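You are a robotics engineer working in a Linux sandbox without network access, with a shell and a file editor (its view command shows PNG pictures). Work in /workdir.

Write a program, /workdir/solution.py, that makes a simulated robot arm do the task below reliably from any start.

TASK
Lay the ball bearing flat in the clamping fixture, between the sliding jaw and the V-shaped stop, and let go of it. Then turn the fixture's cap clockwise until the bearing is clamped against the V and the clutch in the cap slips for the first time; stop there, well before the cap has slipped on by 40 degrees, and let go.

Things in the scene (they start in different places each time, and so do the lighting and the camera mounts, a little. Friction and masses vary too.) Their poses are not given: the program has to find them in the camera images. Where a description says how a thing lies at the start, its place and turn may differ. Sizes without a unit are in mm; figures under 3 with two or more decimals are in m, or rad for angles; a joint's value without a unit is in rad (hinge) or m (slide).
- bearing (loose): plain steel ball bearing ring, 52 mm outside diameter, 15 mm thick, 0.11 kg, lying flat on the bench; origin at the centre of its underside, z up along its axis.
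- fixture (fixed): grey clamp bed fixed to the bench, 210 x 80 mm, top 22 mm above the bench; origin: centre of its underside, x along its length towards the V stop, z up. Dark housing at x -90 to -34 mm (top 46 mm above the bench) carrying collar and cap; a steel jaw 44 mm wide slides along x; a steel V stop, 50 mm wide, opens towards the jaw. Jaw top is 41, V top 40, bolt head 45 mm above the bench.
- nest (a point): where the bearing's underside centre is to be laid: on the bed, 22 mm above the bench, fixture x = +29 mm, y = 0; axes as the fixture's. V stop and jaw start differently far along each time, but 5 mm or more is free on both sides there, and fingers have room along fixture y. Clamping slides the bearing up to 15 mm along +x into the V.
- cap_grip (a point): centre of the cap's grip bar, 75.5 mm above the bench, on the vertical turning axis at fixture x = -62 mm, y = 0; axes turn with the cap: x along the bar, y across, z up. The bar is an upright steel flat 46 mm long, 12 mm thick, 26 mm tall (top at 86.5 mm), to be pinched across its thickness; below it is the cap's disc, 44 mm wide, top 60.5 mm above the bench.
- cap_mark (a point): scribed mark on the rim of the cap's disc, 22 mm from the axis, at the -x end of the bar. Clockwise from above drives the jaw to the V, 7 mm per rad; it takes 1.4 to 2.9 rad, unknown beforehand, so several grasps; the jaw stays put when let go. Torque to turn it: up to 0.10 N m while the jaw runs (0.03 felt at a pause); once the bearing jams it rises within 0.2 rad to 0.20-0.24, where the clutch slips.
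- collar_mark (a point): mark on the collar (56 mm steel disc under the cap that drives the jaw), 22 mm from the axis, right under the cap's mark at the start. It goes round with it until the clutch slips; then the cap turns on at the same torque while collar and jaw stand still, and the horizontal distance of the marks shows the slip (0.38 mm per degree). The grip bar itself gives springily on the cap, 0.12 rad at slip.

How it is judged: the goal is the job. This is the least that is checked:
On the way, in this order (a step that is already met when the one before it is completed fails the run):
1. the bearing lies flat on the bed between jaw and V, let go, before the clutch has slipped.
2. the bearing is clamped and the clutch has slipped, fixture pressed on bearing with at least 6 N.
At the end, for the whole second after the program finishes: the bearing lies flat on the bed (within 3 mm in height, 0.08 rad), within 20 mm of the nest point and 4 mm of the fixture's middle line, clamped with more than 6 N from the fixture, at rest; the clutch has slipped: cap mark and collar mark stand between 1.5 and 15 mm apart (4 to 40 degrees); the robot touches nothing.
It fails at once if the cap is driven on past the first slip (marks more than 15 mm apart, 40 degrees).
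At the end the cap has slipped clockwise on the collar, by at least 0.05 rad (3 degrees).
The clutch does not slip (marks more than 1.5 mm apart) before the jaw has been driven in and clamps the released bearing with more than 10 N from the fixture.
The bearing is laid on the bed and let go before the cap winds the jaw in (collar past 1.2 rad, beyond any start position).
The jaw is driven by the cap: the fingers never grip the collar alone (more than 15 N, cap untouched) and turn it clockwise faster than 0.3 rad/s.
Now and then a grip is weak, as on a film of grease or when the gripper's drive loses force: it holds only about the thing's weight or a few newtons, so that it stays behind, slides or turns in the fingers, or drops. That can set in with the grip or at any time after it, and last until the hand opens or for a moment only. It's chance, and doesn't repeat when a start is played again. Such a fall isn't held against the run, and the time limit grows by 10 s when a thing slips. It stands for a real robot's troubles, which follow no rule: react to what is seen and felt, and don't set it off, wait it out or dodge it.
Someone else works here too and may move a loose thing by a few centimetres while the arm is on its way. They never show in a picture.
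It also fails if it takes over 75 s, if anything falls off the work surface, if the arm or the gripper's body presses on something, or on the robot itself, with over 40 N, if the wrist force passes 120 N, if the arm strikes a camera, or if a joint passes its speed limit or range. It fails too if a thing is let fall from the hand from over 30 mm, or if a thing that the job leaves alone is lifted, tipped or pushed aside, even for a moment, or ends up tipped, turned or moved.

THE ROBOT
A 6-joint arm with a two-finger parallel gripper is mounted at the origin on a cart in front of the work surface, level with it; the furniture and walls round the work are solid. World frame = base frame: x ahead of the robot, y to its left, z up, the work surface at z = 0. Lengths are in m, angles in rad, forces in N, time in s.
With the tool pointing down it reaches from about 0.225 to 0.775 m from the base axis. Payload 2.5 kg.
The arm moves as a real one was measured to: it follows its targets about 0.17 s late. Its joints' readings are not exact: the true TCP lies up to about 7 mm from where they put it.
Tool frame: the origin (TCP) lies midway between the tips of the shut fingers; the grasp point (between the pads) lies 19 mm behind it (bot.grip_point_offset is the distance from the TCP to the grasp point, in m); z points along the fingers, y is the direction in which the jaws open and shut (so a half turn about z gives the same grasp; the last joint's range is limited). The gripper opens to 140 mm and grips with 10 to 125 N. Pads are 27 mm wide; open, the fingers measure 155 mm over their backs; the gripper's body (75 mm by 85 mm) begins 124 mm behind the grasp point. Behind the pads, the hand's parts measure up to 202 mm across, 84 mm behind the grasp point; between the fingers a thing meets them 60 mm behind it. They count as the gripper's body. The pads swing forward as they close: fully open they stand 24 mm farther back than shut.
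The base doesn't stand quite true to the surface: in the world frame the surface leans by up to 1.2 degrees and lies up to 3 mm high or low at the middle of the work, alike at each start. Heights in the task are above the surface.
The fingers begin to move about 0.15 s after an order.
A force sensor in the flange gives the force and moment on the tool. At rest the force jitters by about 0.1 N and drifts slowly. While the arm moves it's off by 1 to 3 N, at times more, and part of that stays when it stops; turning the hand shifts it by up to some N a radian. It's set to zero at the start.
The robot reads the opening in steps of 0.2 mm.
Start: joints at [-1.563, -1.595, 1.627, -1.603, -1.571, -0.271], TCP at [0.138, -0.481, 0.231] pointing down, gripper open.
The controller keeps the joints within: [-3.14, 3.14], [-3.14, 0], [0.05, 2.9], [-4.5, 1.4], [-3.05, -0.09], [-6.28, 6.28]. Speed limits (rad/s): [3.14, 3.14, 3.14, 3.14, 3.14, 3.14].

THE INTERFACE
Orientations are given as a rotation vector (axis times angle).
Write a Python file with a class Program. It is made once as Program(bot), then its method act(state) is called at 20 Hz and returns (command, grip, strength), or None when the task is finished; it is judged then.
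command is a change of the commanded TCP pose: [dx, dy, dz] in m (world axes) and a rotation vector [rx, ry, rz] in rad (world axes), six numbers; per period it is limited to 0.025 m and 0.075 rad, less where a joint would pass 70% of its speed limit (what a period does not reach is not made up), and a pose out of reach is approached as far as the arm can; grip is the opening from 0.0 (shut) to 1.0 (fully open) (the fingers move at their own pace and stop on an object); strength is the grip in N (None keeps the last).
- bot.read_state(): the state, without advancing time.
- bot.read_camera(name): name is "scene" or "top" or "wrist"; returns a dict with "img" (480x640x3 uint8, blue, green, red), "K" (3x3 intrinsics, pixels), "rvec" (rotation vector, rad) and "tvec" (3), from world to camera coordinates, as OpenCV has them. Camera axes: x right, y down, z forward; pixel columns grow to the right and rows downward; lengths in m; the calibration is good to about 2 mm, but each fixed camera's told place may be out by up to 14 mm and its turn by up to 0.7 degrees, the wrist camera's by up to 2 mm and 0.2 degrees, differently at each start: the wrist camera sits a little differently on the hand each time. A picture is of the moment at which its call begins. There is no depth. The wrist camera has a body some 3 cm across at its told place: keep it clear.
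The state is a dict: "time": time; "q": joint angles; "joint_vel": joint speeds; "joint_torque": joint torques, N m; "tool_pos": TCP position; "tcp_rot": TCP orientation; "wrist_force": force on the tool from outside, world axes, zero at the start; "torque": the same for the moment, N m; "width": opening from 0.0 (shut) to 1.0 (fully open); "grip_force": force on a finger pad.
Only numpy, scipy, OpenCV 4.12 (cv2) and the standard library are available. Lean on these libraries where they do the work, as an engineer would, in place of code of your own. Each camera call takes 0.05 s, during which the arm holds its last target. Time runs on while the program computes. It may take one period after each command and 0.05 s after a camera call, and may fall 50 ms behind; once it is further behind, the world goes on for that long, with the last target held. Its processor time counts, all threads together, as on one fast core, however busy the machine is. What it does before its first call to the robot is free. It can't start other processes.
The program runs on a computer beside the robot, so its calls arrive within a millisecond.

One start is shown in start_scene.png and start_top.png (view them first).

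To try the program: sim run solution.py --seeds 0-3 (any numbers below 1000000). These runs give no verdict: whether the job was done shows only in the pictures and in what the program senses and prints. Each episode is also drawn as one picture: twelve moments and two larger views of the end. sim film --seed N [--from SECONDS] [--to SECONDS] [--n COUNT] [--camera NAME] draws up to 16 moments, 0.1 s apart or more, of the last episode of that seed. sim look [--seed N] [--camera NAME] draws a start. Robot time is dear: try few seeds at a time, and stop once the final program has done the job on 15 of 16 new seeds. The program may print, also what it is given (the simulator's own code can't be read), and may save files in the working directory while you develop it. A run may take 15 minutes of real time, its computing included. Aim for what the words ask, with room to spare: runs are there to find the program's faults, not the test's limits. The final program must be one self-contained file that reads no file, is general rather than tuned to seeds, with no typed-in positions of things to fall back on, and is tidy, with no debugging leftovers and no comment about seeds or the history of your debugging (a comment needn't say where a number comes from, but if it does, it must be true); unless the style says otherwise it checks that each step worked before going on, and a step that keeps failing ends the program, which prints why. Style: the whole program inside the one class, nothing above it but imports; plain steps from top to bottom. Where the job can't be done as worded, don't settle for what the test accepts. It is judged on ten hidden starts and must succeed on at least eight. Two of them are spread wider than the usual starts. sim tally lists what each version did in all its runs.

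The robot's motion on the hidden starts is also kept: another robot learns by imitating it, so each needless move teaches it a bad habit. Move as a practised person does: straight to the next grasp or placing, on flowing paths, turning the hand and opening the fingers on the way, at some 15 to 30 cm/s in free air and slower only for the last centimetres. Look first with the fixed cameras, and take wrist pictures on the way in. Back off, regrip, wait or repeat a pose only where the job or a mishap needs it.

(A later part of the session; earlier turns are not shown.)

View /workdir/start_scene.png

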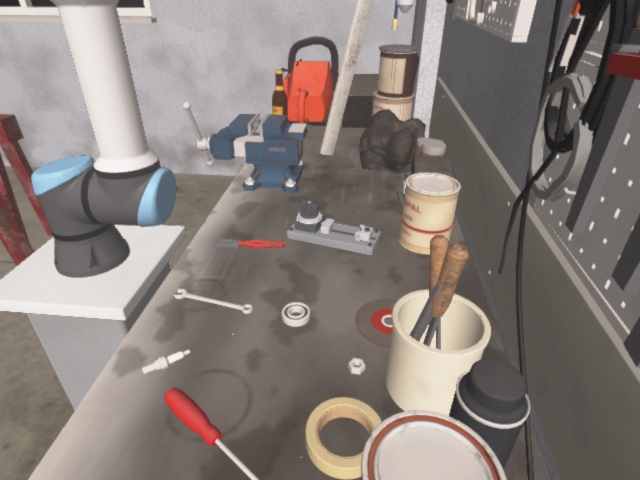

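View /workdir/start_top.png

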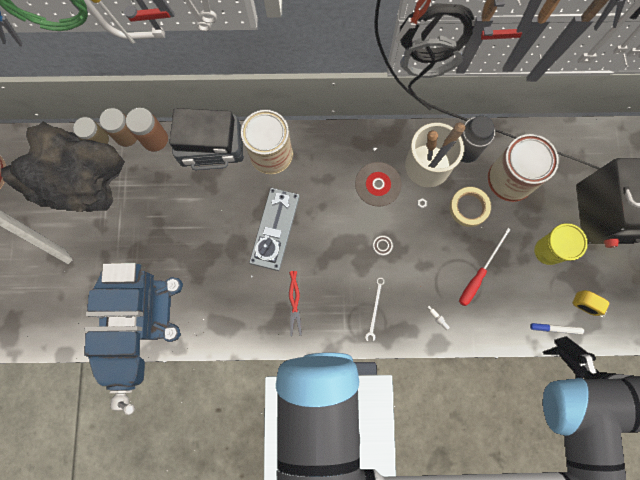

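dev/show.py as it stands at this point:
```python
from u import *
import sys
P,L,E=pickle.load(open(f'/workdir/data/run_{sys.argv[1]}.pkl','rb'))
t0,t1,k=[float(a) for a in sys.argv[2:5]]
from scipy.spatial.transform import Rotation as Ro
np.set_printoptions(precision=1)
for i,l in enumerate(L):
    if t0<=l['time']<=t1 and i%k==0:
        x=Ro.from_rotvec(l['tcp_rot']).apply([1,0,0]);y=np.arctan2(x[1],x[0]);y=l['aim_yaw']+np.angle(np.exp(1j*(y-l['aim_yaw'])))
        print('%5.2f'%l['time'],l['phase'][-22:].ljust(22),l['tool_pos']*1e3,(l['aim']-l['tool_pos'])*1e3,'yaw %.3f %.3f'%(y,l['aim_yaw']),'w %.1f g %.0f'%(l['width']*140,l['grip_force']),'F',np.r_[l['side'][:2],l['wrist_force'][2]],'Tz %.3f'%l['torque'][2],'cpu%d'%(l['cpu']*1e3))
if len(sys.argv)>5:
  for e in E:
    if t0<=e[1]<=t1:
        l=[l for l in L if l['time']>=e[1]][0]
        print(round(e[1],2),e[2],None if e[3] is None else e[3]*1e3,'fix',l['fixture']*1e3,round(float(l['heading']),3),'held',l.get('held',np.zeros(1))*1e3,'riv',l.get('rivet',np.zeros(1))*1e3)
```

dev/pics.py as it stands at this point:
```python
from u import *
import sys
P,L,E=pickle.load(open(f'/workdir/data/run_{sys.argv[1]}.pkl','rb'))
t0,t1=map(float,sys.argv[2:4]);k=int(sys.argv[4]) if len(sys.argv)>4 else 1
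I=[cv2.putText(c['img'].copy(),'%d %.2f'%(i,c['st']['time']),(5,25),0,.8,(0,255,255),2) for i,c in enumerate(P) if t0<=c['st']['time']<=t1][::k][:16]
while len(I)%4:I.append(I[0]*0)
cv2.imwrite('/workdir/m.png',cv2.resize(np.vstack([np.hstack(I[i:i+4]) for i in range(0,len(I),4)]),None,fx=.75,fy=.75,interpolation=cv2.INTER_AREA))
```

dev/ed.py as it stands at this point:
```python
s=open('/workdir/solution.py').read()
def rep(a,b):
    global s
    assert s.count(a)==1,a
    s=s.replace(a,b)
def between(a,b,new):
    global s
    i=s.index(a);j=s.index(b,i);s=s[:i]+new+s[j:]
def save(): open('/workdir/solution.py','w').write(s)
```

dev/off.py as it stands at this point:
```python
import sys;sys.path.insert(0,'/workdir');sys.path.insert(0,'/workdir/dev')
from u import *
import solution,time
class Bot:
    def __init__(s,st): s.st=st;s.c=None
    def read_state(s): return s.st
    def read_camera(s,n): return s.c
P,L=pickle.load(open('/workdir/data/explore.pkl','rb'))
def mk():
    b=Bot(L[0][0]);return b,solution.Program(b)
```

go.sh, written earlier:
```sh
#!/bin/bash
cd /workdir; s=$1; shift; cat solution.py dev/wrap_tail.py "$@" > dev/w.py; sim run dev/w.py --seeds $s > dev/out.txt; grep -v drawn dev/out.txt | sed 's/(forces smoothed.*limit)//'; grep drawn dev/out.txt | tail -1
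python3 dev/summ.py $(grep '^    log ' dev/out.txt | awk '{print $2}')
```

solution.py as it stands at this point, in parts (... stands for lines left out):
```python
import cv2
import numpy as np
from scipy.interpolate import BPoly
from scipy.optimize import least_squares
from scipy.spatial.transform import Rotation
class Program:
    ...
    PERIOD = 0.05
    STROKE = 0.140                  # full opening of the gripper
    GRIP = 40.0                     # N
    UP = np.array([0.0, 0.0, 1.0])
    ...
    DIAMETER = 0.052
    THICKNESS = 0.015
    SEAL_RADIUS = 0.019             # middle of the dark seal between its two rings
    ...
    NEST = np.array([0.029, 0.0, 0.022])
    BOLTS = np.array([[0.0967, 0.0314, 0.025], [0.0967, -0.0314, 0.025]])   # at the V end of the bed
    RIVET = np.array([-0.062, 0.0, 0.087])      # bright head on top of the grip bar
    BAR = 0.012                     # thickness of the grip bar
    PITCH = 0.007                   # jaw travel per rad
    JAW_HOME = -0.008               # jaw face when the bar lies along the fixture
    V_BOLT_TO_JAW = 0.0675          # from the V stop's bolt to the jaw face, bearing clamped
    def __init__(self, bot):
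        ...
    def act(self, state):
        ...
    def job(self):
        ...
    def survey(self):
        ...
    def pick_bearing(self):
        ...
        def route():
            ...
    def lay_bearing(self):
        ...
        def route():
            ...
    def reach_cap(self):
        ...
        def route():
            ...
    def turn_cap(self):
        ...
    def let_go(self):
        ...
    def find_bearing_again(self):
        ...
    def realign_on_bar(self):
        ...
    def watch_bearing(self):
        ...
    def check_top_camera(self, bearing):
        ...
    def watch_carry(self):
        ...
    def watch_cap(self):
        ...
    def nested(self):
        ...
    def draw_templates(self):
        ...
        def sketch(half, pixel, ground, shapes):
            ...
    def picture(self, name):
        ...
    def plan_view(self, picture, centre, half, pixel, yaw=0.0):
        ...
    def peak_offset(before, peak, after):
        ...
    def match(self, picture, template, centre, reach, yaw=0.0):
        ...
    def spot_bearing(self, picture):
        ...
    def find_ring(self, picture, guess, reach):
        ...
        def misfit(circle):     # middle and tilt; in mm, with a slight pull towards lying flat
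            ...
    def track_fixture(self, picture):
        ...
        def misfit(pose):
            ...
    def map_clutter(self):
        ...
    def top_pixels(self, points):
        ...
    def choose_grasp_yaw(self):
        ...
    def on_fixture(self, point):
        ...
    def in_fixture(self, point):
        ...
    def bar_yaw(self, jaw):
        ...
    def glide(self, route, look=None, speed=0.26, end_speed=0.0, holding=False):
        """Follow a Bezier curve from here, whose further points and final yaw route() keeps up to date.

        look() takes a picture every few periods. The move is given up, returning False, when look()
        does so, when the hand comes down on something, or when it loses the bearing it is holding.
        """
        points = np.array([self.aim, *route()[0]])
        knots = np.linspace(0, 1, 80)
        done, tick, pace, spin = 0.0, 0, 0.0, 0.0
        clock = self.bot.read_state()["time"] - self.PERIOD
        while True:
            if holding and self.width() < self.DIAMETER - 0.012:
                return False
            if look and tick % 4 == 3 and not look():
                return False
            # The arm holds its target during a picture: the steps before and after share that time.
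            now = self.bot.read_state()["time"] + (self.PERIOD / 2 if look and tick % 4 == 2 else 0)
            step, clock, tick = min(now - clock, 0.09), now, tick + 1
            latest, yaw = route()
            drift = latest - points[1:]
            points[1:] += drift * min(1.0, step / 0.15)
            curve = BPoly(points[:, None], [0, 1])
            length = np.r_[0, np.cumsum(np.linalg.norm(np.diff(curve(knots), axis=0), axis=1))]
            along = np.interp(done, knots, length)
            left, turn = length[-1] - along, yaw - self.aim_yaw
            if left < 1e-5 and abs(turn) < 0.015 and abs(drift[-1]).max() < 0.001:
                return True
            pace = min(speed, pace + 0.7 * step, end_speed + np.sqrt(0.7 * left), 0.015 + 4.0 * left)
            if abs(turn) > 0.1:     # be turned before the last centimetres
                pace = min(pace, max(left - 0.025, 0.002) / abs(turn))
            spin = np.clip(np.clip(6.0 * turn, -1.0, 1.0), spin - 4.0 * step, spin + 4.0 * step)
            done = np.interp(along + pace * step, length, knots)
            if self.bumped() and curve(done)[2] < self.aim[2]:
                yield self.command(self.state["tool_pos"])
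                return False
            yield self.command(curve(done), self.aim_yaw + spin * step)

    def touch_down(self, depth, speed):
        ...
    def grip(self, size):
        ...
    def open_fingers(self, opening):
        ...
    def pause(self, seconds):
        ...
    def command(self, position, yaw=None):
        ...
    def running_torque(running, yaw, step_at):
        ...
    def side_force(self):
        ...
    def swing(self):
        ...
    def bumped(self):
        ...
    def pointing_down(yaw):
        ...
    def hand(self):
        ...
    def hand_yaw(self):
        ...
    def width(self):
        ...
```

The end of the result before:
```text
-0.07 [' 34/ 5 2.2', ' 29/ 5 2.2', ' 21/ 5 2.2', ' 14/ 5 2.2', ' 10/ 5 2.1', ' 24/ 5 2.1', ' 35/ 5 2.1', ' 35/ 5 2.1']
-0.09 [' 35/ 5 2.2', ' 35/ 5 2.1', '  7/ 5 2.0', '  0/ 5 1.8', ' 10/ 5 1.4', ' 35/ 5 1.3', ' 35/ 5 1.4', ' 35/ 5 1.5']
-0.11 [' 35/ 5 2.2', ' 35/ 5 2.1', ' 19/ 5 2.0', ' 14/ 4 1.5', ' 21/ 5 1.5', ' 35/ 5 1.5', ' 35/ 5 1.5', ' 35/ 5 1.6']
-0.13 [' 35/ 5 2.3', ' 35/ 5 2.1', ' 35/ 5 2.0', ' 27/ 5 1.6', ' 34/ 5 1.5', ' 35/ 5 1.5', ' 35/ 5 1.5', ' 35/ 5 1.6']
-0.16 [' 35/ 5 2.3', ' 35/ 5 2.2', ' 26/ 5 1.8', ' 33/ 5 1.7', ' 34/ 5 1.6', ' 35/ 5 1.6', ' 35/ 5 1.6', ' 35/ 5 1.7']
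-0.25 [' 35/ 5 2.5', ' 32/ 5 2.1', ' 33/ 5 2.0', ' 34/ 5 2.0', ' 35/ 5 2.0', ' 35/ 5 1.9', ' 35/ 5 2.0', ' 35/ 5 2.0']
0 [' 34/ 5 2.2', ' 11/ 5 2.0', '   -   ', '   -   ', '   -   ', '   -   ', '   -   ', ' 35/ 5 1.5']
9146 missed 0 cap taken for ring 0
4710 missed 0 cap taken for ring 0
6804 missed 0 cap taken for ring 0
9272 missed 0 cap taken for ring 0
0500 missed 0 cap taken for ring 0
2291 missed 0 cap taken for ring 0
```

```bash
cd /workdir; cat > dev/fault_tail.py <<'E'
_B2=Program
class Program(_B2):
    t_drop=None; loose=None
    def act(s,st):
        r=super().act(st)
        if r is None: return r
        c,g,f=r; ph=s.phase()
        if not hasattr(s,'k'):
            s.k=int(abs(s.bearing[0])*1e6)%4
            s.d=(.16,.10,.06,.03)[s.k]; s.a=(.0,.9,.12,-.1)[s.k]; print('inject',s.d,s.a)
        if s.t_drop is None and ph=='lay_bearing/glide' and st['tool_pos'][2]>.04 and np.linalg.norm((s.in_fixture(st['tool_pos'])-s.NEST)[:2])<s.d+.04: s.t_drop=st['time']
        if s.t_drop is not None and st['time']<s.t_drop+.14: g=.055/.14
        if ph=='turn_cap' and s.loose is None and s.hand_yaw()<s.bar_yaw(np.median(s.v_seen)-s.V_BOLT_TO_JAW)+s.a+.15: s.loose=True; print('loose at',st['time'])
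        if s.loose:
            if g>0: s.loose=False
            else: g=.018/.14
        return c,g,f
E
dev/go.sh 6-9 dev/fault_tail.py
```

View /workdir/m.png

```text
seed 6: ran (20.23 s, 0.23 s of it while the program computed)
  peaks : {'wrist_N': 9.34, 'joint_speed': 0.34}
  printed:
    inject 0.1 0.9
    loose at 14.6333
    Done: the bearing is clamped and the clutch has slipped.
    log 3809
seed 7: ran (20.88 s, 0.18 s of it while the program computed)
  peaks : {'wrist_N': 12.97, 'joint_speed': 0.38}
  printed:
    inject 0.16 0.0
    loose at 16.2833
    Done: the bearing is clamped and the clutch has slipped.
    log 6701
seed 8: ran (21.14 s, 0.19 s of it while the program computed)
  peaks : {'wrist_N': 43.03, 'joint_speed': 0.41}; upsets: ['bearing was moved 16 mm at 1.5 s']
  printed:
    inject 0.06 0.12
    loose at 16.3917
    Done: the bearing is clamped and the clutch has slipped.
    log 3061
seed 9: ran (19.56 s, 0.16 s of it while the program computed)
  peaks : {'wrist_N': 10.59, 'joint_speed': 0.49}; upsets: ['bearing was moved 22 mm at 1.5 s']
  printed:
    inject 0.1 0.9
    loose at 13.9583
    Done: the bearing is clamped and the clutch has slipped.
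    log 0000
4 run
seed 9 drawn, picture: /workdir/pics/film_13_9.png
== 3809 pick_bearing/glid 0.0 | pick_bearing/grip 2.6 | lay_bearing/glid 2.9 | lay_bearing/paus 4.9 | find_bearing_again/open 5.2 | find_bearing_again/paus 5.6 | pick_bearing/glid 5.8 | pick_bearing/grip 7.9 | lay_bearing/glid 8.2 | lay_bearing/touc 10.2 | lay_bearing/open 10.5 | reach_cap/glid 10.7 | turn_cap/grip 12.3 | turn_cap 12.6 | turn_cap/real 14.8 | turn_cap/grip 15.8 | turn_cap 16.1 | let_go/open 17.8 | let_go/glid 18.1 |  18.8
   turned 2.89 slip~17 deg, plateau 0.259, run 0.198, slip start vs expected -0.01 maxside 2.7 nest [28.4  0.2 37.3] held [-0.1  0.6 -9.5] jaw [-3.6 -3.6 -3.6 -3.2] v [82.2 82.3 82.2 82.2] maxFz 21.1 cpu 38
== 6701 pick_bearing/glid 0.0 | pick_bearing/grip 2.9 | lay_bearing/glid 3.3 | lay_bearing/paus 3.6 | find_bearing_again/open 3.9 | find_bearing_again/paus 4.3 | pick_bearing/glid 4.5 | pick_bearing/grip 5.4 | lay_bearing/glid 5.8 | lay_bearing/paus 7.5 | find_bearing_again/open 7.8 | find_bearing_again/paus 8.2 | pick_bearing/glid 8.4 | pick_bearing/grip 9.9 | lay_bearing/glid 10.2 | lay_bearing/touc 11.6 | lay_bearing/open 11.9 | reach_cap/glid 12.1 | turn_cap/grip 13.6 | turn_cap 14.0 | turn_cap/real 16.5 | turn_cap/grip 17.4 | turn_cap 17.8 | let_go/open 18.5 | let_go/glid 18.7 |  19.5
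   turned 2.26 slip~16 deg, plateau 0.238, run 0.106, slip start vs expected 0.03 maxside 3.9 nest [28.8  0.1 36.4] held [-0.  -0.6 -9.5] jaw [-3.3 -3.3 -3.2 -2.7 -2.5] v [78.  78.1 78.1 78.1 78.1] maxFz 19.1 cpu 32
== 3061 pick_bearing/glid 0.0 | pick_bearing/grip 2.5 | lay_bearing/glid 2.8 | lay_bearing/paus 5.6 | find_bearing_again/open 5.9 | find_bearing_again/paus 6.3 | pick_bearing/glid 6.4 | pick_bearing/grip 8.6 | lay_bearing/glid 8.9 | lay_bearing/touc 10.9 | lay_bearing/open 11.1 | reach_cap/glid 11.3 | turn_cap/grip 12.8 | turn_cap 13.2 | turn_cap/real 16.6 | turn_cap/grip 17.5 | turn_cap 17.9 | let_go/open 18.7 | let_go/glid 19.0 |  19.7
   turned 3.21 slip~17 deg, plateau 0.248, run 0.051, slip start vs expected 0.02 maxside 4.2 nest [28.9  0.2 39.4] held [-0.  -0.7 -9.8] jaw [-6.4 -6.4 -6.3 -6.2] v [81.5 81.6 81.5 81.5] maxFz 40.4 cpu 32
== 0000 pick_bearing/glid 0.0 | pick_bearing/grip 2.6 | lay_bearing/glid 2.9 | lay_bearing/paus 5.2 | find_bearing_again/open 5.5 | find_bearing_again/paus 5.9 | pick_bearing/glid 6.0 | pick_bearing/grip 7.7 | lay_bearing/glid 8.1 | lay_bearing/touc 9.5 | lay_bearing/open 9.7 | reach_cap/glid 9.9 | turn_cap/grip 11.4 | turn_cap 11.8 | turn_cap/real 14.2 | turn_cap/grip 15.1 | turn_cap 15.5 | let_go/open 17.2 | let_go/glid 17.4 |  18.2
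   turned 3.07 slip~17 deg, plateau 0.246, run 0.139, slip start vs expected -0.00 maxside 3.2 nest [29.2  0.5 39. ] held [  0.1   0.8 -10.2] jaw [-6.5 -6.3 -6.5 -6.7] v [80.5 80.6 80.5 80.4] maxFz 19.7 cpu 30
```

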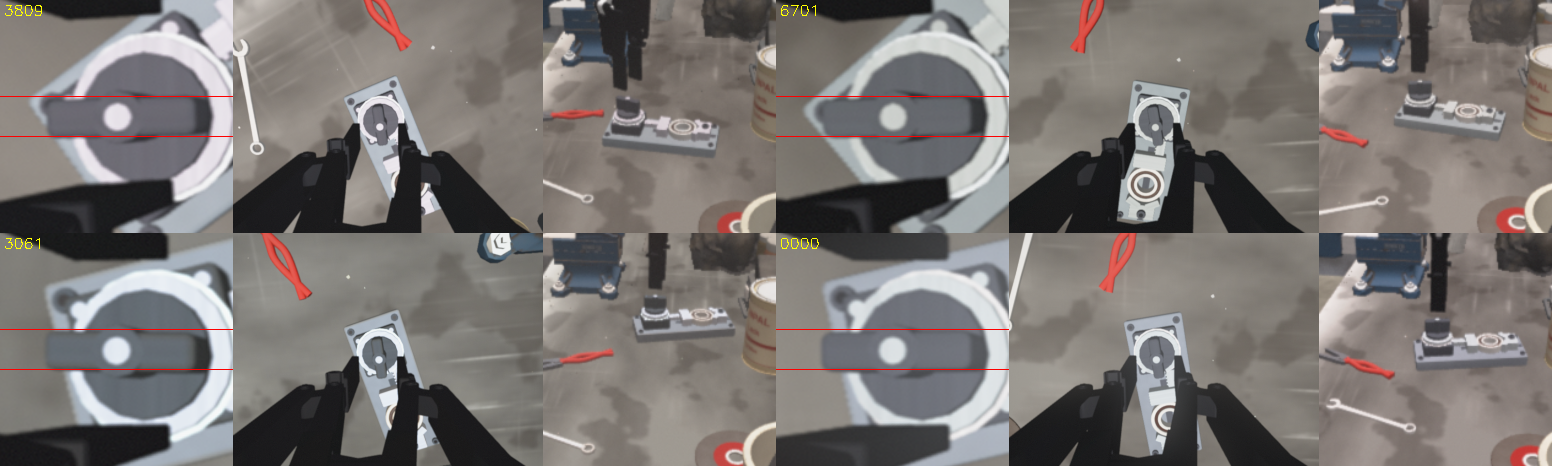

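```bash
cd /workdir; python3 dev/show.py 3809 12.5 18.4 2 | cut -c1-8,70-170; python3 dev/show.py 3061 5.3 11.2 3 e| cut -c1-170; python3 dev/pics.py 3061 5.2 11.5 2
```

View /workdir/m.png

```text
12.53 tu -0.722 -0.722 w 22.6 g 0 F [ 0.  -0.3  0.8] Tz -0.016 cpu0
12.63 tu -0.722 -0.732 w 9.7 g 43 F [-2.2 -0.4  6.1] Tz 0.004 cpu0
12.73 tu -0.724 -0.782 w 9.7 g 43 F [-2.3 -0.4  5.9] Tz 0.022 cpu0
12.83 tu -0.744 -0.867 w 9.7 g 43 F [-1.8  0.2  4.9] Tz 0.062 cpu0
12.93 tu -0.794 -0.957 w 9.7 g 43 F [-0.3  0.3  4.2] Tz 0.090 cpu0
13.03 tu -0.869 -1.047 w 9.7 g 43 F [0.6 0.2 2.1] Tz 0.094 cpu0
13.13 tu -0.954 -1.137 w 9.7 g 43 F [2.4 1.2 2.2] Tz 0.088 cpu0
13.23 tu -1.042 -1.227 w 9.7 g 43 F [2.4 0.9 2. ] Tz 0.103 cpu0
13.33 tu -1.131 -1.317 w 9.7 g 43 F [2.1 0.5 1.7] Tz 0.103 cpu0
13.43 tu -1.221 -1.407 w 9.7 g 43 F [1.  1.1 2. ] Tz 0.101 cpu0
13.53 tu -1.311 -1.497 w 9.7 g 43 F [1.6 1.5 1.7] Tz 0.121 cpu0
13.63 tu -1.401 -1.587 w 9.7 g 43 F [2.2 1.2 1.8] Tz 0.099 cpu0
13.73 tu -1.491 -1.677 w 9.7 g 43 F [2.2 0.3 1.1] Tz 0.099 cpu0
13.83 tu -1.581 -1.767 w 9.7 g 43 F [ 1.9 -0.   1.9] Tz 0.107 cpu1
13.93 tu -1.671 -1.857 w 9.7 g 43 F [1.6 0.2 1. ] Tz 0.095 cpu1
14.03 tu -1.761 -1.947 w 9.7 g 43 F [ 1.6 -0.2  1.5] Tz 0.111 cpu0
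14.13 tu -1.851 -2.037 w 9.7 g 43 F [ 1.3 -0.1  1.7] Tz 0.097 cpu1
14.23 tu -1.941 -2.127 w 9.7 g 43 F [ 1.8 -0.4  1.1] Tz 0.088 cpu1
14.33 tu -2.031 -2.217 w 9.7 g 43 F [ 1.7 -0.2  0.9] Tz 0.065 cpu0
14.43 tu -2.121 -2.307 w 9.7 g 43 F [ 1.8 -0.1  0.8] Tz 0.079 cpu0
14.53 tu -2.211 -2.397 w 9.7 g 43 F [ 1.5 -1.2  1. ] Tz 0.075 cpu0
14.63 tu -2.301 -2.487 w 9.7 g 43 F [ 2.1 -0.9  0.7] Tz 0.063 cpu0
14.73 tu -2.391 -2.577 w 9.7 g 43 F [ 1.4 -1.4  1.6] Tz 0.069 cpu0
14.83 p/ -2.481 -2.622 w 17.3 g 0 F [-0.5  0.1 -0.1] Tz -0.063 cpu0
14.93 p/.563 -2.622 w 18.0 g 0 F [-0.5  0.2  0. ] Tz -0.091 cpu0
15.03 p/.602 -2.622 w 18.0 g 0 F [ 0.4 -0.1  0.1] Tz -0.090 cpu0
15.13 gn -2.615 -2.622 w 18.0 g 0 F [ 0.7  0.4 -0.3] Tz -0.062 cpu0
15.23 gn -2.620 -2.622 w 18.0 g 1 F [ 0.5 -0.2  0.1] Tz -0.070 cpu0
15.33 p/.621 -2.592 w 37.3 g 0 F [-0.4  0.2  0.1] Tz -0.096 cpu1
15.43 p/.613 -2.522 w 38.0 g 0 F [-0.3  0.8  0. ] Tz -0.092 cpu0
15.53 p/.579 -2.467 w 38.0 g 0 F [-0.4  0.1  0.2] Tz -0.080 cpu0
15.63 p/.524 -2.440 w 38.0 g 0 F [-0.   0.2  0.2] Tz -0.063 cpu0
15.73 p/.478 -2.427 w 38.0 g 0 F [-0.5  0.8  0.2] Tz -0.075 cpu0
15.83 tu.449 -2.427 w 38.0 g 0 F [-0.2 -0.3 -0.1] Tz -0.074 cpu0
15.93 tu.434 -2.427 w 38.0 g 0 F [-0.5  0.1 -0.2] Tz -0.065 cpu0
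16.03 tu.429 -2.427 w 15.6 g 0 F [-0.1  0.1  0. ] Tz -0.068 cpu0
16.13 tu -2.428 -2.437 w 9.9 g 41 F [-1.5 -0.4  2.8] Tz -0.011 cpu0
16.23 tu -2.429 -2.487 w 9.9 g 41 F [-1.  -0.5  2.9] Tz -0.001 cpu0
16.33 tu -2.449 -2.572 w 9.9 g 41 F [-0.7 -0.3  2. ] Tz 0.041 cpu0
16.43 tu -2.499 -2.662 w 9.9 g 41 F [ 0.7 -0.2  1.6] Tz 0.045 cpu0
16.53 tu -2.574 -2.752 w 9.9 g 41 F [ 0.7 -0.9  1.6] Tz 0.033 cpu0
16.63 tu -2.659 -2.842 w 9.9 g 41 F [ 1.6 -1.3  0.7] Tz 0.010 cpu1
16.73 tu -2.747 -2.932 w 9.9 g 41 F [ 1.5 -1.1  0.3] Tz 0.017 cpu0
16.83 tu -2.837 -3.022 w 9.9 g 41 F [ 1.  -0.6  0.7] Tz 0.011 cpu0
16.93 tu -2.926 -3.112 w 9.9 g 41 F [ 1.  -1.   1.3] Tz -0.000 cpu1
17.03 tu -3.016 -3.202 w 9.9 g 41 F [ 0.8 -2.1  0.4] Tz -0.017 cpu0
17.13 tu -3.106 -3.292 w 9.9 g 41 F [ 0.4 -1.1  1. ] Tz -0.028 cpu0
17.23 tu -3.196 -3.382 w 9.9 g 41 F [ 0.  -1.4  1.1] Tz -0.029 cpu0
17.33 tu -3.286 -3.472 w 9.9 g 41 F [ 0.2 -1.1  0.6] Tz -0.015 cpu0
17.43 tu -3.376 -3.562 w 9.9 g 41 F [ 0.6 -1.3  0.5] Tz 0.083 cpu0
17.53 tu -3.466 -3.614 w 9.9 g 41 F [ 1.  -1.5  0.8] Tz 0.079 cpu0
17.63 tu -3.546 -3.627 w 9.9 g 41 F [-0.2 -1.7  1. ] Tz 0.070 cpu0
17.73 tu -3.595 -3.630 w 9.9 g 41 F [-0.1 -1.7  1.4] Tz 0.053 cpu0
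17.83 le -3.617 -3.631 w 9.9 g 41 F [-0.2 -1.3  1.5] Tz 0.039 cpu0
17.93 le -3.626 -3.631 w 9.9 g 41 F [-0.3 -1.   1.7] Tz 0.050 cpu0
18.03 le -3.629 -3.631 w 19.8 g 0 F [-0.4  0.9 -0. ] Tz -0.200 cpu0
18.13 le -3.630 -3.631 w 36.9 g 0 F [-0.1  0.6 -0.2] Tz -0.200 cpu0
18.23 le -3.631 -3.631 w 36.9 g 0 F [-0.1  0.6 -0.7] Tz -0.199 cpu0
18.33 le -3.631 -3.631 w 36.9 g 0 F [-0.5 -0.4 -1.2] Tz -0.216 cpu0
 5.44 lay_bearing/glide      [593.7 240.8  60.8] [ -1.1  15.  -24. ] yaw 0.233 0.233 w 55.1 g 0 F [0.3 0.8 0.3] Tz -0.062 cpu1
 5.64 lay_bearing/pause      [592.7 254.1  40.6] [-0.1  1.2 -7.6] yaw 0.234 0.233 w 7.7 g 0 F [ 0.2  0.3 -0.3] Tz -0.063 cpu0
 5.79 lay_bearing/pause      [594.  255.8  37.1] [-1.5 -0.4 -4.1] yaw 0.233 0.233 w -0.0 g 18 F [-6.4  1.  36.3] Tz -0.106 cpu0
 5.94 ing_again/open_fingers [594.5 256.3  36.9] [-2.  -0.9 -3.8] yaw 0.233 0.233 w -0.0 g 19 F [-6.5  2.  39.1] Tz -0.099 cpu0
 6.09 ing_again/open_fingers [595.  256.9  37.2] [-2.4 -1.5 -4.2] yaw 0.234 0.233 w 9.7 g 20 F [-1.7  8.7 40.4] Tz -0.039 cpu0
 6.24 ing_again/open_fingers [594.7 256.5  36.4] [-2.2 -1.2 -3.4] yaw 0.234 0.233 w 47.4 g 12 F [-1.2  5.2 23.7] Tz -0.044 cpu0
 6.39 nd_bearing_again/pause [593.5 255.3  34.3] [-1.   0.1 -1.2] yaw 0.233 0.233 w 69.9 g 5 F [ 1.8 -0.9  9.9] Tz -0.031 cpu0
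 6.59 pick_bearing/glide     [593.5 255.2  34.4] [-0.9  0.1 13.1] yaw 0.233 0.280 w 69.9 g 3 F [ 2.3 -1.3  5.9] Tz -0.018 cpu0
 6.79 pick_bearing/glide     [592.4 255.3  45.2] [ 0.3 -0.6 25.8] yaw 0.278 0.440 w 69.9 g 0 F [-0.1  0.1 -1.2] Tz -0.075 cpu0
 6.99 pick_bearing/glide     [593.  254.4  70.7] [ 0.8 -4.  26.6] yaw 0.441 0.638 w 69.9 g 0 F [0.9 0.1 0.8] Tz -0.051 cpu0
 7.14 pick_bearing/glide     [593.6 251.7  89.7] [  3.3 -13.3  31. ] yaw 0.583 0.836 w 69.9 g 0 F [0.2 0.7 0. ] Tz -0.060 cpu16
 7.34 pick_bearing/glide     [596.2 242.  113.8] [  5.6 -22.2  19.3] yaw 0.779 1.010 w 69.9 g 0 F [ 0.4  0.2 -1. ] Tz -0.038 cpu0
 7.54 pick_bearing/glide     [601.2 223.1 130. ] [  5.1 -21.2  -7.4] yaw 0.978 1.184 w 69.9 g 0 F [0.6 0.6 1.5] Tz -0.040 cpu0
 7.74 pick_bearing/glide     [606.1 203.9 120.7] [  2.3 -13.  -34.8] yaw 1.180 1.382 w 69.9 g 0 F [ 0.5 -0.3  1. ] Tz -0.016 cpu0
 7.89 pick_bearing/glide     [608.2 194.7  96.8] [  0.7  -7.3 -44.2] yaw 1.325 1.580 w 69.9 g 0 F [ 0.3 -0.4  0.1] Tz -0.005 cpu24
 8.09 pick_bearing/glide     [609.  188.5  62.3] [ -0.1  -1.7 -35.7] yaw 1.522 1.697 w 69.9 g 0 F [0.3 0.4 0. ] Tz 0.010 cpu0
 8.29 pick_bearing/glide     [609. 187.  32.] [ -0.1  -0.2 -19.8] yaw 1.669 1.716 w 69.9 g 0 F [ 0.4 -0.6  0.5] Tz 0.023 cpu1
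 8.49 pick_bearing/glide     [608.8 186.8  13.5] [ 0.1  0.  -8.2] yaw 1.711 1.716 w 69.9 g 0 F [ 0.3  0.3 -0.6] Tz 0.036 cpu1
 8.64 pick_bearing/grip      [608.8 186.8   7.3] [ 0.   0.  -2.8] yaw 1.715 1.716 w 69.9 g 0 F [ 0.1 -0.2  0.2] Tz 0.036 cpu0
 8.79 pick_bearing/grip      [608.8 186.8   5. ] [ 0.1  0.  -0.5] yaw 1.716 1.716 w 60.0 g 0 F [ 0.4 -0.1  0.2] Tz 0.029 cpu0
 8.94 lay_bearing/glide      [609.1 186.9   5.1] [-0.3 -0.   4.7] yaw 1.716 1.686 w 48.9 g 40 F [-1.2  0.1  6.5] Tz 0.028 cpu0
 9.14 lay_bearing/glide      [608.7 186.8  11.5] [ 0.1  0.2 17.6] yaw 1.670 1.510 w 48.9 g 40 F [ 0.7 -0.6 -0.7] Tz 0.029 cpu1
 9.29 lay_bearing/glide      [608.7 187.   23.7] [-0.2  1.2 24.4] yaw 1.559 1.312 w 48.9 g 40 F [ 0.8 -0.2 -1.2] Tz 0.033 cpu23
 9.49 lay_bearing/glide      [608.6 187.8  42.4] [-1.   4.5 21.7] yaw 1.369 1.138 w 48.9 g 40 F [-0.5  0.8 -1.3] Tz 0.006 cpu1
 9.69 lay_bearing/glide      [607.7 191.8  60.8] [-2.9 11.9 14.5] yaw 1.171 0.964 w 48.9 g 40 F [ 0.2 -0.8 -1.2] Tz -0.016 cpu0
 9.89 lay_bearing/glide      [604.8 204.2  74.1] [-4.4 17.5  5.2] yaw 0.968 0.766 w 48.9 g 40 F [ 0.4 -0.7 -0.6] Tz -0.021 cpu0
10.04 lay_bearing/glide      [601.8 216.7  78. ] [-5.8 23.5 -0.9] yaw 0.823 0.568 w 48.9 g 40 F [ 0.6 -0.3 -1.5] Tz -0.031 cpu24
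10.24 lay_bearing/glide      [597.4 234.8  77.7] [ -4.2  16.8 -11.5] yaw 0.625 0.394 w 48.9 g 40 F [ 0.8  0.2 -0.5] Tz -0.042 cpu0
10.44 lay_bearing/glide      [593.8 249.1  67.7] [ -1.3   5.  -21.4] yaw 0.427 0.251 w 48.9 g 40 F [-0.1  0.2  0.1] Tz -0.050 cpu0
10.64 lay_bearing/glide      [592.5 253.5  47. ] [ -0.2   0.9 -15.7] yaw 0.271 0.229 w 48.9 g 40 F [ 0.1 -0.1 -1.2] Tz -0.069 cpu0
10.79 lay_bearing/glide      [592.3 254.2  35.2] [-0.   0.4 -9.6] yaw 0.237 0.230 w 48.9 g 40 F [ 0.3 -0.1 -0.9] Tz -0.068 cpu21
10.99 lay_bearing/touch_down [592.1 254.4  27.3] [ 0.1  0.2 -2.6] yaw 0.230 0.230 w 48.9 g 40 F [-0.   0.   0.3] Tz -0.064 cpu0
11.14 y_bearing/open_fingers [592.7 254.6  26.6] [-0.5 -0.1  0. ] yaw 0.230 0.230 w 48.9 g 41 F [-1.2 -0.5  8.2] Tz -0.053 cpu0
5.49 21 None fix [564.  249.   -1.6] 0.233 held [ 0.  -0.8 -9.8] riv [0.]
6.44 22 [608.3 194.6  28.9] fix [564.  249.   -1.6] 0.233 held [ 0.  -0.8 -9.8] riv [0.]
6.64 23 None fix [563.8 248.8  -1.6] 0.233 held [ 0.  -0.8 -9.8] riv [0.]
6.89 24 None fix [563.9 248.4  -1.5] 0.234 held [ 0.  -0.8 -9.8] riv [0.]
7.14 25 None fix [564.  247.9  -1.4] 0.236 held [ 0.  -0.8 -9.8] riv [0.]
7.39 26 None fix [564.3 247.2  -1.7] 0.236 held [ 0.  -0.8 -9.8] riv [0.]
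7.64 27 [609.  186.7  14.8] fix [564.4 246.8  -3.3] 0.236 held [ 0.  -0.8 -9.8] riv [0.]
7.89 28 [609.  186.7  14.2] fix [564.4 246.7  -3.8] 0.237 held [ 0.  -0.8 -9.8] riv [0.]
8.14 29 [608.9 186.8  14.2] fix [564.5 246.6  -3.3] 0.238 held [ 0.  -0.8 -9.8] riv [0.]
8.39 30 [608.8 186.8  14.6] fix [564.7 246.6  -2.4] 0.237 held [ 0.  -0.8 -9.8] riv [0.]
9.04 31 [607.9 186.8  15.8] fix [564.8 246.7  -1.8] 0.236 held [ 0.1 -0.7 -9.8] riv [0.]
9.29 32 [608.  187.   33.5] fix [564.8 247.   -1.9] 0.233 held [ 0.  -0.8 -9.8] riv [0.]
9.54 33 [607.8 188.6  57. ] fix [564.7 247.2  -1.9] 0.231 held [ 0.  -0.7 -9.8] riv [0.]
9.79 34 [605.9 197.2  78.3] fix [564.5 247.6  -1.8] 0.23 held [ 0.  -0.7 -9.9] riv [0.]
10.04 35 [601.3 217.2  87.9] fix [564.2 248.   -2.3] 0.229 held [ 0.  -0.7 -9.8] riv [0.]
10.29 36 [595.9 239.8  86.1] fix [564.  248.4  -2.8] 0.228 held [ 0.  -0.7 -9.8] riv [0.]
10.54 37 [592.9 252.9  68.1] fix [563.9 248.5  -2.9] 0.229 held [-0.  -0.7 -9.8] riv [0.]
10.79 38 [592.1 254.8  45. ] fix [563.8 248.7  -2.4] 0.23 held [-0.  -0.7 -9.8] riv [0.]
```

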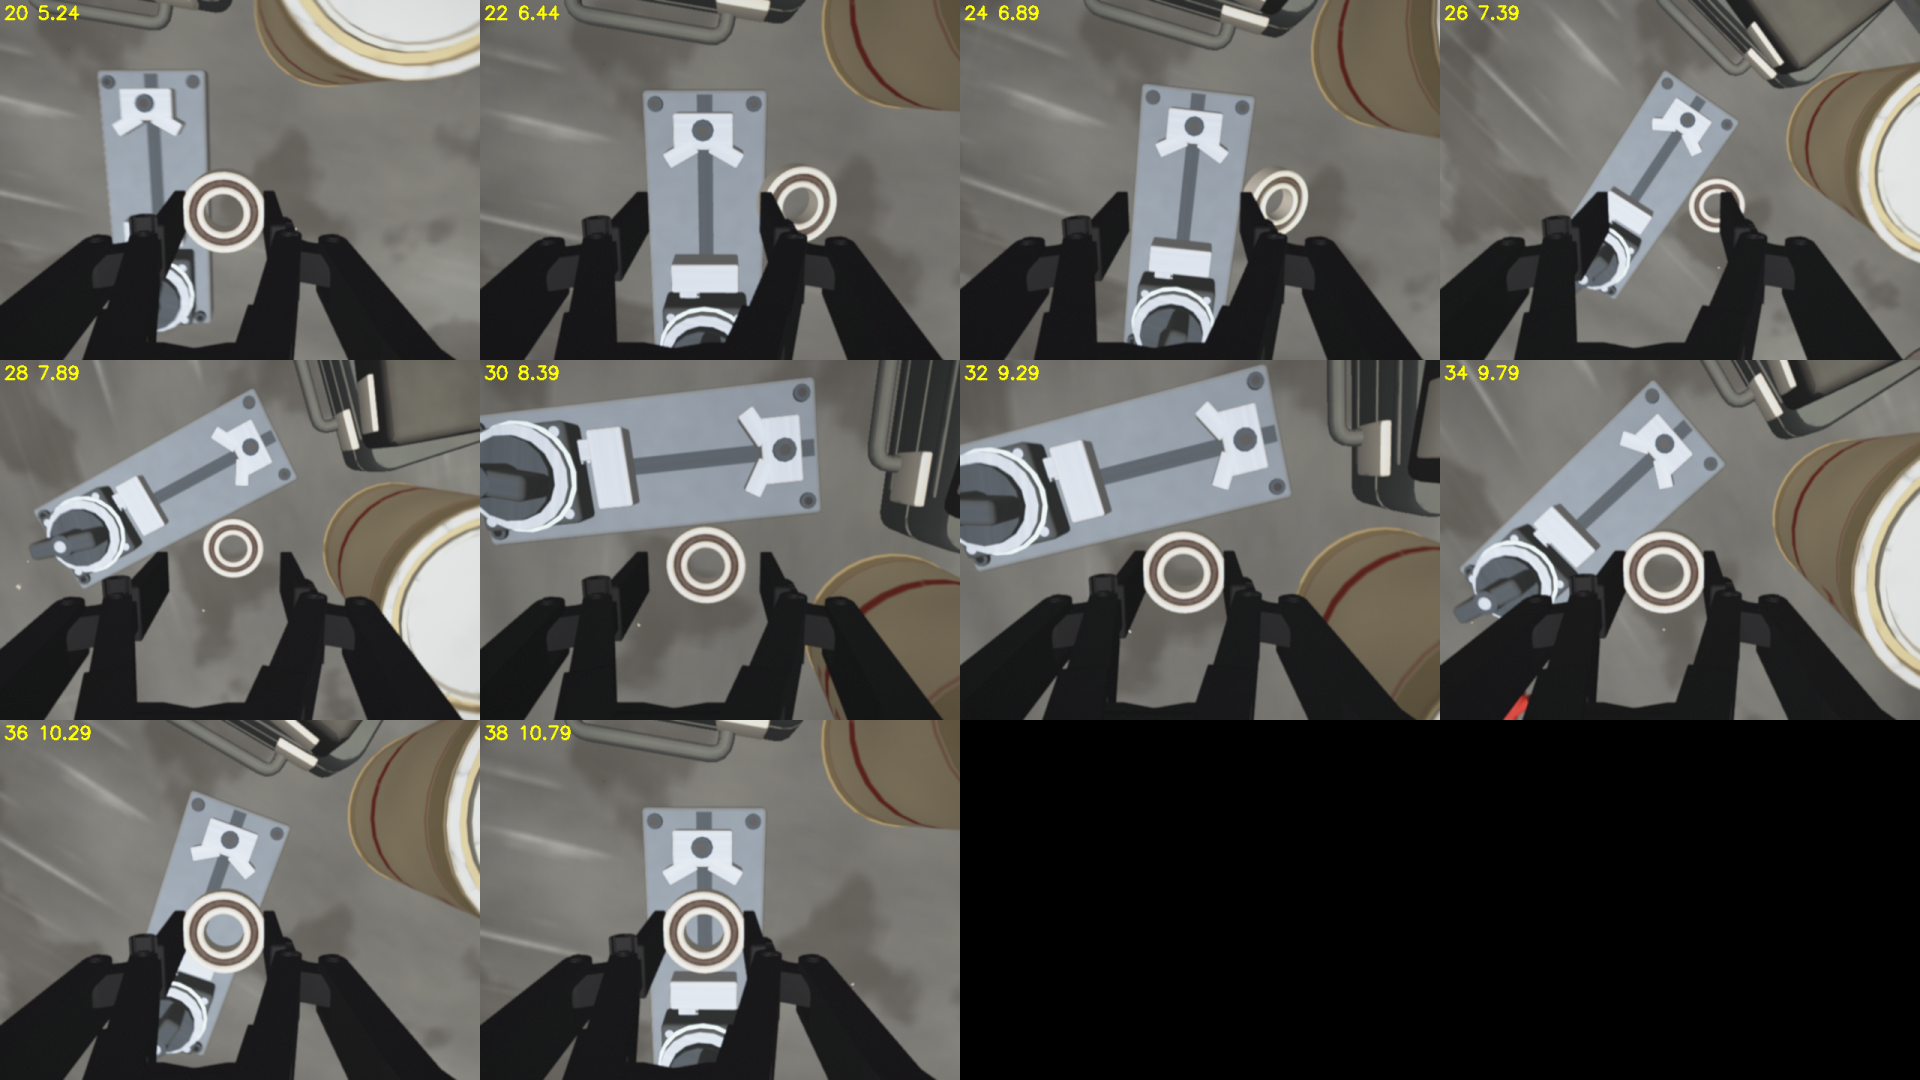

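```bash
cd /workdir/dev; python3 - <<'E'
from ed import *
rep('''            if holding and self.width() < self.DIAMETER - 0.012:
                return False
''','''            if holding and self.width() < self.DIAMETER - 0.008:
                # Do not come down on the bearing that has just fallen.
                yield self.command([*self.aim[:2], max(self.aim[2], self.state["tool_pos"][2] + 0.012)])
                return False
''')
save()
E
cd ..; cat > dev/t4.py <<'E'
from off import *
from scipy.spatial.transform import Rotation as Ro
for idx in (10,9,12):
  c=P[idx];b,p=mk();b.c=c;ctr=p.find_ring(p.picture('wrist'),np.array([.5,-.255,.016]),.02)
  R,o=cam(c);K=np.array(c['K'])
  for tilt in (10,20,30,40,50):
    row=[]
    for az in range(0,360,45):
        T=Ro.from_rotvec(np.radians(tilt)*np.array([np.cos(np.radians(az)),np.sin(np.radians(az)),0])).as_matrix();c2=ctr+[0,0,.026*np.sin(np.radians(tilt))]
        H=(K@R@np.c_[T[:,0],T[:,1],c2-o])@np.linalg.inv(K@R@np.c_[[1,0,0],[0,1,0],ctr-o])
        b.c=dict(c,img=cv2.warpPerspective(c['img'],H,(640,480)));t=time.time()
        r=p.find_ring(p.picture('wrist'),np.r_[ctr[:2],.02],.1)
        row.append('   none   ' if r is None else '%4.1f/%5.1f'%(np.linalg.norm((r-c2)[:2])*1e3,(r-c2)[2]*1e3))
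    print(idx,tilt,*row,'%.0f ms'%(1e3*(time.time()-t)))
E
python3 dev/t4.py
```

```text
10 10  0.1/  0.0  0.2/ -0.4  0.0/ -0.2  0.0/ -0.0  0.0/  0.1  0.0/ -0.1  0.0/ -0.2  0.1/ -0.4 11 ms
10 20  0.6/  0.0  0.7/ -0.2  0.1/ -0.4  0.1/ -0.2  0.1/  0.0  0.1/ -0.2  0.1/ -0.4  0.8/ -0.4 11 ms
10 30  1.0/  0.1  1.1/ -0.1  0.2/  0.4  0.1/ -0.4  0.2/ -0.2  0.2/ -0.4  0.1/ -0.4  1.2/ -0.4 13 ms
10 40  1.4/  0.1  1.5/ -0.2  0.2/ -1.3  0.1/ -0.3  0.1/ -0.1  0.1/ -0.1  0.2/ -1.6  1.5/ -0.4 14 ms
10 50  1.7/  0.0  1.7/ -0.4    none       none       none       none       none     1.7/ -0.8 16 ms
9 10  0.1/ -0.0  0.2/ -0.3  0.0/ -0.3  0.0/ -0.1  0.0/  0.1  0.0/  0.1  0.0/ -0.1  0.0/ -0.4 9 ms
9 20  0.5/  0.1  0.6/ -0.3  0.0/ -0.3  0.1/ -0.2  0.0/  0.1  0.1/ -0.1  0.1/ -0.4  0.7/ -0.4 7 ms
9 30  0.9/  0.1  0.9/ -0.2  1.0/ -0.4  0.1/ -0.5  0.1/ -0.2  0.1/ -0.4  0.1/ -0.4  1.0/ -0.5 8 ms
9 40  1.2/ -0.1  1.2/ -0.4  1.4/ -4.2  0.1/ -0.8  0.0/ -0.0  0.1/ -0.3  0.0/  0.5  1.2/ -0.6 7 ms
9 50  1.4/ -0.7  1.4/ -0.8    none       none       none       none       none     1.3/ -0.8 7 ms
12 10  0.1/ -0.5  0.1/ -0.6  0.0/ -0.1  0.2/  0.4  0.2/ -0.5  0.0/  0.3  0.0/  0.5  0.0/  0.0 7 ms
12 20  0.1/ -0.4  0.1/ -0.4  0.6/ -0.0  0.5/  0.5  0.6/ -0.3  0.6/ -0.3  0.0/  0.4  0.0/  0.4 8 ms
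12 30  0.1/ -0.6  0.1/ -0.5  0.9/  0.2  0.8/  0.4  0.9/ -0.5  0.9/ -0.1  0.0/  0.5  0.0/ -0.1 9 ms
12 40  0.2/ -1.6  0.1/ -0.6  1.0/ -0.1  1.0/  0.2  1.0/ -0.4  1.0/ -0.4  0.0/  0.2  0.0/ -0.1 9 ms
12 50    none       none     1.1/  0.2  1.1/ -0.1  1.2/ -0.8  1.1/ -0.8    none       none    2 ms
```

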